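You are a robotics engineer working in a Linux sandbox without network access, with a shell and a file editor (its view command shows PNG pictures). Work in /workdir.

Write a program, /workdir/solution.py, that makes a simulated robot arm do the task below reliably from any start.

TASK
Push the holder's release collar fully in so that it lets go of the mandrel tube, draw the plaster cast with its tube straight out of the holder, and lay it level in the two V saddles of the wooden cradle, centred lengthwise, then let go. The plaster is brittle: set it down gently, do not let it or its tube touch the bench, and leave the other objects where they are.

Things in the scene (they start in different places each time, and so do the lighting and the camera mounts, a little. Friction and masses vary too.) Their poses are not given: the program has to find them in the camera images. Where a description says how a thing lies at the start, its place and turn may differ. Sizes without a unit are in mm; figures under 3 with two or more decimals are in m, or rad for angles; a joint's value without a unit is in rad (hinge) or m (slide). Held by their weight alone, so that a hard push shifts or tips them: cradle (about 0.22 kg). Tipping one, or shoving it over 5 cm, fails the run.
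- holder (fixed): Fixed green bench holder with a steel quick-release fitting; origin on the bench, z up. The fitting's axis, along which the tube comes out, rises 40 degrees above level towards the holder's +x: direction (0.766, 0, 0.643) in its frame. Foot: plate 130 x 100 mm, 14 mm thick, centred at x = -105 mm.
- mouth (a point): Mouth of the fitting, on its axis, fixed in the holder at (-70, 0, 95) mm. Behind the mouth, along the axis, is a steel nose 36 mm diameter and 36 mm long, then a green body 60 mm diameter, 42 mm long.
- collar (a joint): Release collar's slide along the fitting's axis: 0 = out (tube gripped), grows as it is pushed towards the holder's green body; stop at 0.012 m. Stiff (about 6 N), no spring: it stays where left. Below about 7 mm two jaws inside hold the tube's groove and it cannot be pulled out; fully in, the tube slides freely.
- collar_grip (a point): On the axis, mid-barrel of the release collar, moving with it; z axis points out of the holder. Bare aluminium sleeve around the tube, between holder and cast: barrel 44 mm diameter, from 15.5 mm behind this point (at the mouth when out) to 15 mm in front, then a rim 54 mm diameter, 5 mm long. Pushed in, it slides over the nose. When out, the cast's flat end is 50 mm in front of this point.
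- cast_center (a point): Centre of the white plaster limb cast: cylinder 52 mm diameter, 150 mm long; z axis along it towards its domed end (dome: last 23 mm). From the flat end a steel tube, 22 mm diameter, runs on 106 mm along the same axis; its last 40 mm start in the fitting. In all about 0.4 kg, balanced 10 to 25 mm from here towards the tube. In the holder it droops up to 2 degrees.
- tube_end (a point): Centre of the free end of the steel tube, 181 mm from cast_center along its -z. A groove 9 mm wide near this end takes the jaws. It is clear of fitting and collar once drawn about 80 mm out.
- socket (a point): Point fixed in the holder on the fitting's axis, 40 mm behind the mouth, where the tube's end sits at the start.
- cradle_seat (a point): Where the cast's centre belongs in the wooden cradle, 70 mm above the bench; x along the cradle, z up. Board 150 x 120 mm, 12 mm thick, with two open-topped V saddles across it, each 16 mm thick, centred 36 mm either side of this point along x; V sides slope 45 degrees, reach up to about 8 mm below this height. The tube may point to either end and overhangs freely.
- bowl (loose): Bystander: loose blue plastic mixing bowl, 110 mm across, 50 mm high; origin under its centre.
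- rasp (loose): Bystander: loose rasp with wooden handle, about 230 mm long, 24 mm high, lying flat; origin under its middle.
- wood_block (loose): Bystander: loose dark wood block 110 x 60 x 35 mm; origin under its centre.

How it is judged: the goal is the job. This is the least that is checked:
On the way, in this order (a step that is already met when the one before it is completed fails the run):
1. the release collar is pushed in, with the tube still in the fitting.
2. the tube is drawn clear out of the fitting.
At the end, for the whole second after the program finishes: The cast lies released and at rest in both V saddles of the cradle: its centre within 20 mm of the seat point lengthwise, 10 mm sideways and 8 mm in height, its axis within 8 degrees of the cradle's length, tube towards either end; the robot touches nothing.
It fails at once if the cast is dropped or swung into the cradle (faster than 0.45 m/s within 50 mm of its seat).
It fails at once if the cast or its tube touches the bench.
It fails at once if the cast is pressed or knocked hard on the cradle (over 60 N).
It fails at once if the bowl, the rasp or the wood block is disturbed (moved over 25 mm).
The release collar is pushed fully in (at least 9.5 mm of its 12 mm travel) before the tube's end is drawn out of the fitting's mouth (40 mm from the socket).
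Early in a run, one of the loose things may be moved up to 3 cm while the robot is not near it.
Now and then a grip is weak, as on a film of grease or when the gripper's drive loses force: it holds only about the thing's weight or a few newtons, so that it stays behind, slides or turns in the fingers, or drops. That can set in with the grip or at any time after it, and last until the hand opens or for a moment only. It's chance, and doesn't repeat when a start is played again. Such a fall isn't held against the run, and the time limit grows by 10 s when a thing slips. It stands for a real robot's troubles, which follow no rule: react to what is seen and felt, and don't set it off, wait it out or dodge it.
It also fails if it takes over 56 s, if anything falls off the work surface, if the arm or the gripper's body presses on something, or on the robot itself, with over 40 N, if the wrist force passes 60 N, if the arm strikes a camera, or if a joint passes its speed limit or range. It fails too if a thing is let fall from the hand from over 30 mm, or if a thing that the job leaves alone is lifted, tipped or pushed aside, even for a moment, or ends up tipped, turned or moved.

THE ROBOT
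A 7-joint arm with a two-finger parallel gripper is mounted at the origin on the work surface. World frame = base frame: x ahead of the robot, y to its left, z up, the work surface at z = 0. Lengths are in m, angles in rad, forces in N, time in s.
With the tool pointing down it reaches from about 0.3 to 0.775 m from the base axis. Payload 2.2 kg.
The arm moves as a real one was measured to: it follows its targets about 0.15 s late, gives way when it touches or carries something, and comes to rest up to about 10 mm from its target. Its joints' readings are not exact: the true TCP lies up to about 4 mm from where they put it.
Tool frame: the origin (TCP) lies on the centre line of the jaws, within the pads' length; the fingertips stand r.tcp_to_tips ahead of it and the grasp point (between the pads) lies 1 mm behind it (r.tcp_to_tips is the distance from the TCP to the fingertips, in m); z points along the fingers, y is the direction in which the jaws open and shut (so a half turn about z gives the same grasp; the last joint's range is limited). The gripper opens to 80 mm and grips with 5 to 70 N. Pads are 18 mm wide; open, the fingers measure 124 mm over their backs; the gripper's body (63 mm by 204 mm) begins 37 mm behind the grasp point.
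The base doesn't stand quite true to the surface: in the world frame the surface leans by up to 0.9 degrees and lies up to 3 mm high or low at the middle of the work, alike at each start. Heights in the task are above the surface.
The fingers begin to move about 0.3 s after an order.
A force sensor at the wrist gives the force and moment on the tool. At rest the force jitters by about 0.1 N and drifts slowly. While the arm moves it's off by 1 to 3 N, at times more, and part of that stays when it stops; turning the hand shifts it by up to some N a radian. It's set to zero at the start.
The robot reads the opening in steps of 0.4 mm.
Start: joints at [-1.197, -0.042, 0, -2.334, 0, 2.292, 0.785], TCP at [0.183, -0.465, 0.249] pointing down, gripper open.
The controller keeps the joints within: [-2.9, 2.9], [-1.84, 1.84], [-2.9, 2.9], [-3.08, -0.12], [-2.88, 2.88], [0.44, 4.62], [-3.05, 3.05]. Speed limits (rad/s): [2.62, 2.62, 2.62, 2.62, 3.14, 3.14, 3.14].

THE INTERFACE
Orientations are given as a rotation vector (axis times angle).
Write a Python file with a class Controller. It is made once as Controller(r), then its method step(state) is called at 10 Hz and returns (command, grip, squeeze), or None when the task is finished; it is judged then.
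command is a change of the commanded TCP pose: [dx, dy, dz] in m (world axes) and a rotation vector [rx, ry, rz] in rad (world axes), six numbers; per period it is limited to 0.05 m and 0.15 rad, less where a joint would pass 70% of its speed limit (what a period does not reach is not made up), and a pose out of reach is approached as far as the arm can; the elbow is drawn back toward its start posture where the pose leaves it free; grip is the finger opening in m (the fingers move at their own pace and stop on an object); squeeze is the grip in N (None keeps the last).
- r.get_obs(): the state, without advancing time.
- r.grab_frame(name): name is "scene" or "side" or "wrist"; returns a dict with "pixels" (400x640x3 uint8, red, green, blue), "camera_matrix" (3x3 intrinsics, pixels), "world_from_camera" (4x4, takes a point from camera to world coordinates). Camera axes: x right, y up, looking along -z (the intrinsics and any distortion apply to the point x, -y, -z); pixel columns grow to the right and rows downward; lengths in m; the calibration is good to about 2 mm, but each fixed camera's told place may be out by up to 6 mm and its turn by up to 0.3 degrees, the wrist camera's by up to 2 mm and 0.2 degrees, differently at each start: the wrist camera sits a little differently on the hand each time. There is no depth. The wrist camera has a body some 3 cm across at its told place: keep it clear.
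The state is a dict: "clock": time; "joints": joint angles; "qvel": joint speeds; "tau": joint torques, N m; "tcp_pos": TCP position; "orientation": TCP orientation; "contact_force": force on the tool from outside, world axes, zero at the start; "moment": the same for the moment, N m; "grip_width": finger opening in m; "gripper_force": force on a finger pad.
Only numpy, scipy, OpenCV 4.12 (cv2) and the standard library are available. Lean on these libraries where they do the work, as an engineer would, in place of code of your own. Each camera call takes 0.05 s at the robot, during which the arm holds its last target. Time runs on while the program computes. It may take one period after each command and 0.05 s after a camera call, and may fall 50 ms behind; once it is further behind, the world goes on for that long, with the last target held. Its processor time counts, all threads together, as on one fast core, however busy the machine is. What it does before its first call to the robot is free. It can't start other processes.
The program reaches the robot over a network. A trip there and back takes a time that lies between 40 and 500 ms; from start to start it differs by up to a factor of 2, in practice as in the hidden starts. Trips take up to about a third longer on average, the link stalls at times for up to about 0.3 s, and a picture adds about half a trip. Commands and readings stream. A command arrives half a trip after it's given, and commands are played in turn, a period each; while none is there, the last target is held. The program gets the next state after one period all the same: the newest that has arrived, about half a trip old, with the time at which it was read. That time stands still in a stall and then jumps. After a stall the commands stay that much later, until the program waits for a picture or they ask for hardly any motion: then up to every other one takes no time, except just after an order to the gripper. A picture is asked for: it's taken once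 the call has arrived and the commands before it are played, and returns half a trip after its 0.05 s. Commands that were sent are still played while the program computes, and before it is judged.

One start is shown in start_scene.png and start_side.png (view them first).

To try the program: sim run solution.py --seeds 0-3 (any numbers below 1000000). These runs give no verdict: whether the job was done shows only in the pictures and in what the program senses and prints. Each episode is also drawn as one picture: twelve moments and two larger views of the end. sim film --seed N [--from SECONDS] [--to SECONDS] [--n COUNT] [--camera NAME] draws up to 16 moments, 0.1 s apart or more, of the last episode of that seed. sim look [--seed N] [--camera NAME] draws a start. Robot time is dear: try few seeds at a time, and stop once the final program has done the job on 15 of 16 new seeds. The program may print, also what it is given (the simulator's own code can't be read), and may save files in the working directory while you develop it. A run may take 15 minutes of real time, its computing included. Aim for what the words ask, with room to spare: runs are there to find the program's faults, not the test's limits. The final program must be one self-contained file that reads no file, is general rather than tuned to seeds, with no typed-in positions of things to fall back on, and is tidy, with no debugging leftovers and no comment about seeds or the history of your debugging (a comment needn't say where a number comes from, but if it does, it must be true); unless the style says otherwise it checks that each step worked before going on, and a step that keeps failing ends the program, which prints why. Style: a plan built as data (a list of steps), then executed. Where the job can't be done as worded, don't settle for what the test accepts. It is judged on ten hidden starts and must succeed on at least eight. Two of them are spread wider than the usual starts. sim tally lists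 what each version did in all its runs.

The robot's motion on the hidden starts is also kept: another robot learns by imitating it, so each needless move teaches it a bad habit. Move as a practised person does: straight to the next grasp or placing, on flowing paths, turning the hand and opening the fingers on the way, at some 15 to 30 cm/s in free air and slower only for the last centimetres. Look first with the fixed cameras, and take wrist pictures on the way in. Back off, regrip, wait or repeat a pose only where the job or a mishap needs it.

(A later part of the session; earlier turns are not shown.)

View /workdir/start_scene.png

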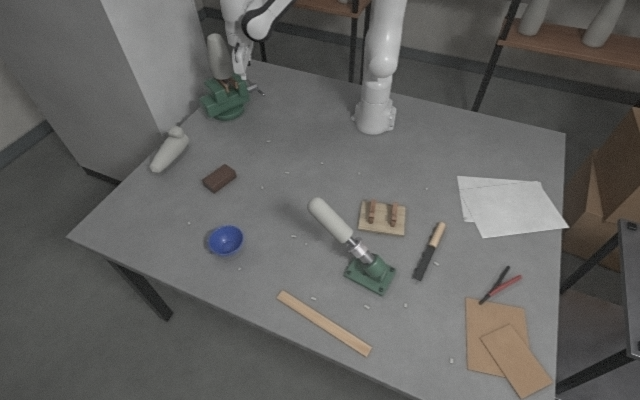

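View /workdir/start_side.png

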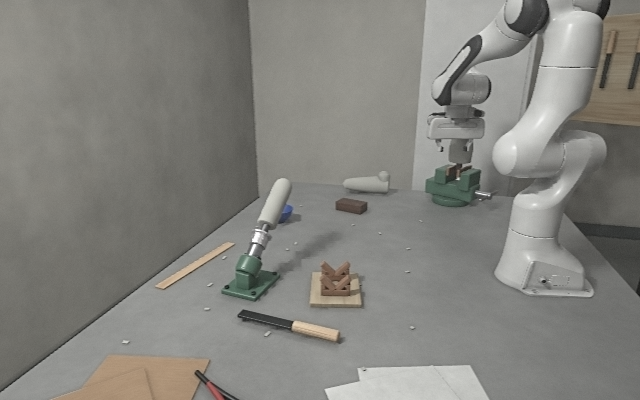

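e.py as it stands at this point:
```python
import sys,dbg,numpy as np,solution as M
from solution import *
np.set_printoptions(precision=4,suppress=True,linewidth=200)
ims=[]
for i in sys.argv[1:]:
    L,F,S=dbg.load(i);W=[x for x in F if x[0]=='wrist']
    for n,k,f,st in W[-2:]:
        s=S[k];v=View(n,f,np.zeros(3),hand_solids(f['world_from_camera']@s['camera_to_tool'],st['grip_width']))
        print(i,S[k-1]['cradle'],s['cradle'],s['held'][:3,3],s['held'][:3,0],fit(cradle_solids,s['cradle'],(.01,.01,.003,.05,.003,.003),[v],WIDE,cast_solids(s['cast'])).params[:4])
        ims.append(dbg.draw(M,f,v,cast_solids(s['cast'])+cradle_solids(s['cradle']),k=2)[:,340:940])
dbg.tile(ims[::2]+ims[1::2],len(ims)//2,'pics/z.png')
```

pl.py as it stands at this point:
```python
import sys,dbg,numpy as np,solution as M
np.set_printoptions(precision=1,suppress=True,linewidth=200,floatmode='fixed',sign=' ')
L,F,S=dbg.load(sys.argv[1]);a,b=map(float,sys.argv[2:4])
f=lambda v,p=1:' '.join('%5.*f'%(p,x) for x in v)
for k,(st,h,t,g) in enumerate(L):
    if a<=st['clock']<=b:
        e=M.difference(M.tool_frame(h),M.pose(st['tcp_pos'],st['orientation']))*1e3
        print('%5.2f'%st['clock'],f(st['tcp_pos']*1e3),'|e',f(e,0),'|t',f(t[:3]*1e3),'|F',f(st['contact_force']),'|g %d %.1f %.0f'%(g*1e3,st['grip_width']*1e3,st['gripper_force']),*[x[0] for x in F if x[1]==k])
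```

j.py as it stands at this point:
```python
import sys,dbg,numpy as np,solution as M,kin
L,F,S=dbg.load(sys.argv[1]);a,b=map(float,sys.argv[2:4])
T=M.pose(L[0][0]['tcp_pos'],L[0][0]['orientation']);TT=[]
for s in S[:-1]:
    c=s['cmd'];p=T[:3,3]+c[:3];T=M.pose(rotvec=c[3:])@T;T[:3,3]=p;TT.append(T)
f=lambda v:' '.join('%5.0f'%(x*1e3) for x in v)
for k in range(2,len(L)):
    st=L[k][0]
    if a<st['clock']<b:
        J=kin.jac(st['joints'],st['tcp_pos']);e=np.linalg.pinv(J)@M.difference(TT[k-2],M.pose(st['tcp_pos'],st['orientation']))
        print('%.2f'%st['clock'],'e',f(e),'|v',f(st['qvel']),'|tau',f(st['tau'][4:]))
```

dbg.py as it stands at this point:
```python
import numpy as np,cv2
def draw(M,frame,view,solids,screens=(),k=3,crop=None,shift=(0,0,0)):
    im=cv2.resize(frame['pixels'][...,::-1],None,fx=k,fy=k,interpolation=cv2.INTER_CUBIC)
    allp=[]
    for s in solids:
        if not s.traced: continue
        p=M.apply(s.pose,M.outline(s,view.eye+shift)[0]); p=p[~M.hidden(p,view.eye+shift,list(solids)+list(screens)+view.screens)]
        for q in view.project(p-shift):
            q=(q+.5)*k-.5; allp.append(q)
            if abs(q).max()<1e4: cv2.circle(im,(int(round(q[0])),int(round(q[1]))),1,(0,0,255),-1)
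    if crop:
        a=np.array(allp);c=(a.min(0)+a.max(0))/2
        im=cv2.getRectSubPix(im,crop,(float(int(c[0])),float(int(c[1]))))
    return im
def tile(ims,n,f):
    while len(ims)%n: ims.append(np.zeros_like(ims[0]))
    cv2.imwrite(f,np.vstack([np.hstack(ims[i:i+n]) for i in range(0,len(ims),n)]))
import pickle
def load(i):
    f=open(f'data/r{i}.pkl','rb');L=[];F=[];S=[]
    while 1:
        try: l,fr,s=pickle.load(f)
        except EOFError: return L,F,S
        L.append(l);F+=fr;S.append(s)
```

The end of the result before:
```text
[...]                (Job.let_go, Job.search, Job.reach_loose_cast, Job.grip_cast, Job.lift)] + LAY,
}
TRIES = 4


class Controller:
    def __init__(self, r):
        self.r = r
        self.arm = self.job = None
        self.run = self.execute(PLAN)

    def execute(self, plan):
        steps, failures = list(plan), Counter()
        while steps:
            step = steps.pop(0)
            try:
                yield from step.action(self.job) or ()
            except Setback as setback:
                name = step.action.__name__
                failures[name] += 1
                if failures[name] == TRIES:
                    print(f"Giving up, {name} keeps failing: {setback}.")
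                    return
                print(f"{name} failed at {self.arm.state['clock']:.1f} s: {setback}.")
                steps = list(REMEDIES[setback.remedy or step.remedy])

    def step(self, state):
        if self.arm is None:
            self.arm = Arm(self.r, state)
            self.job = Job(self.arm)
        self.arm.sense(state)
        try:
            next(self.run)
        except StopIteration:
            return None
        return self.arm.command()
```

```bash
cd /workdir; python3 e.py 102 101 110 | cut -c1-220; python3 pl.py 103 14.3 17 | tr -s ' '; python3 j.py 103 14.7 17 | tr -s ' '; python3 - <<'E'
import dbg,numpy as np
np.set_printoptions(precision=1,suppress=True)
for i in range(100,112):
    L,F,S=dbg.load(i);p=None;o=[]
    for l,s in zip(L,S):
        if s['held'] is not None and (p is None or abs(p-s['held']).max()>1e-9): p=s['held'];o.append(np.r_[p[:3,3],p[2,0]]*1e3)
    print(i,*o)
E
sim tally | tail -8
```

View /workdir/pics/z.png

```text
102 [ 0.3977  0.1149  0.0012  1.6141  0.0027 -0.001 ] [ 0.3982  0.1165  0.0013  1.6107  0.0027 -0.001 ] [-0.0104  0.0022 -0.0015] [-0.9996  0.0115 -0.0251] [0.3983 0.1166 0.001  1.6101]
102 [ 0.3982  0.1165  0.0013  1.6107  0.0027 -0.001 ] [ 0.3987  0.1163 -0.0029  1.5967  0.0027 -0.001 ] [-0.0104  0.0022 -0.0015] [-0.9996  0.0115 -0.0251] [ 0.3987  0.1163 -0.0037  1.5958]
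101 [ 0.652   0.1273  0.      1.5078 -0.0017  0.0034] [ 0.6503  0.1259 -0.0002  1.5076 -0.0017  0.0034] [-0.012   0.0007 -0.0005] [-1.      0.0031 -0.0089] [ 0.6506  0.1258 -0.0013  1.5066]
101 [ 0.6503  0.1259 -0.0002  1.5076 -0.0017  0.0034] [ 0.6503  0.1256 -0.0019  1.5077 -0.0018  0.0033] [-0.012   0.0007 -0.0005] [-1.      0.0031 -0.0089] [ 0.6503  0.1257 -0.0022  1.5075]
110 [ 0.607  -0.0176  0.0024  1.6778  0.0017  0.0019] [ 0.6075 -0.0194  0.0025  1.6796  0.0017  0.0019] [-0.0109  0.0007  0.002 ] [-0.9998  0.0195  0.005 ] [ 0.608  -0.0196  0.0012  1.6803]
110 [ 0.6075 -0.0194  0.0025  1.6796  0.0017  0.0019] [ 0.6087 -0.02    0.0003  1.6855  0.0018  0.0019] [-0.0109  0.0007  0.002 ] [-0.9998  0.0195  0.005 ] [ 0.6087 -0.02   -0.0001  1.6853]
14.32 545.9 123.1 73.2 |e 2 1 -5 5 -2 2 |t 0.6 0.9 3.0 |F -1.4 1.1 -3.8 |g 0 51.0 45
14.44 546.5 123.0 72.2 |e 1 2 -7 4 1 3 |t 0.8 1.1 3.0 |F -1.6 0.3 -3.6 |g 0 51.0 45
14.53 546.9 123.3 71.4 |e 1 1 -9 4 3 3 |t 0.9 1.1 3.0 |F -1.1 0.3 -3.5 |g 0 51.0 45
14.63 547.5 123.9 70.3 |e 1 1 -10 3 6 2 |t 0.9 1.2 3.0 |F -0.3 0.2 -2.3 |g 0 51.0 45
14.74 548.0 124.6 69.0 |e 0 -0 0 2 7 1 |t 1.0 1.2 -0.0 |F -1.6 0.1 3.5 |g 80 51.0 45
14.84 548.1 124.6 68.9 |e -0 -0 0 2 7 1 |t 1.0 1.2 -0.0 |F -2.5 0.1 1.4 |g 80 51.0 45
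14.94 548.1 124.7 68.9 |e -0 -0 0 2 7 1 |t 1.0 1.2 -0.0 |F -3.0 0.2 2.4 |g 80 51.0 45
15.04 548.4 124.7 69.1 |e -0 -0 -0 1 7 2 |t 0.9 1.2 -0.0 |F -2.5 0.1 -0.3 |g 80 51.0 45
15.14 548.4 124.7 69.1 |e -0 -0 -0 1 7 2 |t 0.9 1.2 -0.0 |F -3.0 0.4 -1.2 |g 80 51.4 21
15.23 548.9 124.8 69.4 |e -1 -0 -0 0 8 2 |t 0.9 1.2 -0.0 |F -1.6 0.5 0.3 |g 80 57.5 0
15.34 549.9 124.9 70.1 |e -1 -0 3 -1 10 2 |t 0.8 1.2 -0.0 |F -1.2 0.5 -0.0 |g 80 67.7 0
15.43 550.0 124.8 70.2 |e 2 -0 14 -1 10 3 |t 0.7 1.2 -0.0 |F -1.5 0.3 0.0 |g 80 76.7 0
15.54 550.1 124.9 70.2 |e 5 0 28 -1 10 3 |t 0.5 1.1 -0.0 |F -1.9 0.9 -0.0 |g 80 79.8 0
15.64 552.4 125.5 72.2 |e 6 -0 39 -2 14 3 |t 0.3 1.1 0.0 |F -2.6 1.0 -0.6 |g 80 80.1 0
15.74 554.7 126.1 79.4 |e 5 -1 40 -2 8 2 |t 0.1 1.0 0.1 |F -1.1 -0.1 -1.3 |g 80 80.1 0
15.84 558.3 126.4 93.9 |e 3 -1 31 -3 2 3 |t -0.2 0.9 0.2 |F -1.8 1.1 0.3 |g 80 80.1 0
15.94 561.5 126.2 110.9 |e 0 -1 16 -4 1 4 |t -0.4 0.8 0.3 |F -1.1 1.3 0.1 |g 80 80.1 0
16.03 562.7 125.9 122.9 |e -1 -0 4 -5 1 4 |t -0.4 0.8 0.3 |F -0.7 -0.5 0.9 |g 80 80.1 0 wrist
14.74 e -4 21 7 20 16 14 0 |v -1 16 4 22 -2 -3 -2 |tau 966 2803 189
14.84 e -5 26 7 21 16 16 -0 |v -9 1 9 -2 -2 2 -1 |tau 921 2731 179
14.94 e -4 12 6 19 15 1 1 |v -13 -1 9 3 -2 -1 1 |tau 882 2596 182
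15.04 e -4 12 6 18 14 0 1 |v -8 0 9 2 -3 1 1 |tau 836 2440 192
15.14 e -3 12 5 18 12 -0 2 |v -6 -0 6 -2 5 3 1 |tau 771 2407 204
15.23 e -2 12 4 18 11 -1 3 |v -12 -2 5 23 -1 1 3 |tau 700 2216 205
15.34 e -2 12 4 16 10 -2 3 |v -9 2 6 6 1 -1 -2 |tau 638 2099 206
15.43 e -1 12 4 15 9 -3 4 |v -7 -0 3 -2 -2 -2 -1 |tau 590 2087 211
15.54 e -1 -7 3 19 7 -36 5 |v -2 -0 1 13 2 1 -1 |tau 522 1816 229
15.64 e -0 -26 1 23 3 -83 6 |v 1 -15 1 102 0 -110 -3 |tau 427 969 235
15.74 e 0 -42 -2 24 -1 -96 7 |v -12 -121 2 161 -0 -365 -1 |tau 243 1233 233
15.84 e 2 -39 -3 18 -4 -83 8 |v -21 -225 -1 174 2 -419 0 |tau 59 1093 201
15.94 e 4 -27 -3 9 -7 -58 8 |v -22 -237 0 97 2 -332 1 |tau -70 946 173
16.03 e 5 -16 -3 5 -10 -39 9 |v -12 -176 0 18 2 -185 1 |tau -158 926 158
100 [-13.2  -1.4  -1.2  -1. ] [-11.7   0.1  -0.6  -0.5] [-11.8   0.4  -0.8  -2.5]
101 [-14.1   0.2  -1.2   1.6] [-11.9   0.6  -0.5  -4.5] [-12.    0.7  -0.5  -8.9]
102 [-12.4  -1.1  -2.3   3.3] [-10.3   0.1  -1.3   0.1] [-10.4   2.2  -1.5 -25.1]
103 [-14.3  -0.6  -1.7   3.3] [-11.9   1.2  -0.6   2.6] [-12.    1.4  -0.6  -1. ]
104 [-13.   -1.4  -0.2  -2.2] [-10.6  -0.2   2.    3.5] [-10.6   0.1   1.8   3.3]
105 [-13.1  -0.7  -1.5  -4.9] [-11.1   1.9  -0.7  -5.5] [-11.2   2.4  -1.   -8.6]
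106 [-13.8  -1.4  -2.1   2.7] [-11.6   0.7  -1.6  -4.2] [-11.6   1.   -1.9  -9.4]
107 [-13.2  -1.7  -1.6   0.1] [-10.8   0.9  -0.5   3.9] [-10.9   1.3  -1.1  -5.5]
108 [-12.4  -2.3  -0.8   2.8] [-10.4  -0.2   1.2   3.9] [-10.3   0.4   0.1  -9.6]
109 [-13.1  -0.8  -1.5   4.6] [-11.    2.   -1.8  -5.8] [-11.    2.3  -1.7  -6.3]
110 [-12.8  -2.2  -1.3   1.2] [-10.9   0.2   2.3   7.7] [-10.9   0.7   2.    5. ]
111 [-14.6  -0.6  -1.5  -9.3] [-12.7   0.6   1.3 -11.6] [-12.7   1.1   0.9 -12.2]
version 12, dev.py: 1 runs, on seeds 25; peak wrist force 14 N, highest fall 0 mm, largest shift of a thing to be left alone 0 mm
version 13, dev.py: 1 runs, on seeds 26; peak wrist force 14 N, highest fall 0 mm, largest shift of a thing to be left alone 0 mm
version 14, dev.py: 1 runs, on seeds 21; peak wrist force 13 N, highest fall 0 mm, largest shift of a thing to be left alone 0 mm
version 15, dev.py: 1 runs, on seeds 25; peak wrist force 12 N, highest fall 0 mm, largest shift of a thing to be left alone 0 mm
version 16, dev.py: 1 runs, on seeds 26; peak wrist force 14 N, highest fall 0 mm, largest shift of a thing to be left alone 0 mm
version 17, dev.py: 2 runs, on seeds 27-28; peak wrist force 15 N, highest fall 128 mm, largest shift of a thing to be left alone 25 mm
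version 18, dev.py: 12 runs, on seeds 100-111; peak wrist force 18 N, highest fall 0 mm, largest shift of a thing to be left alone 0 mm
The program as it stands hasn't run.
```

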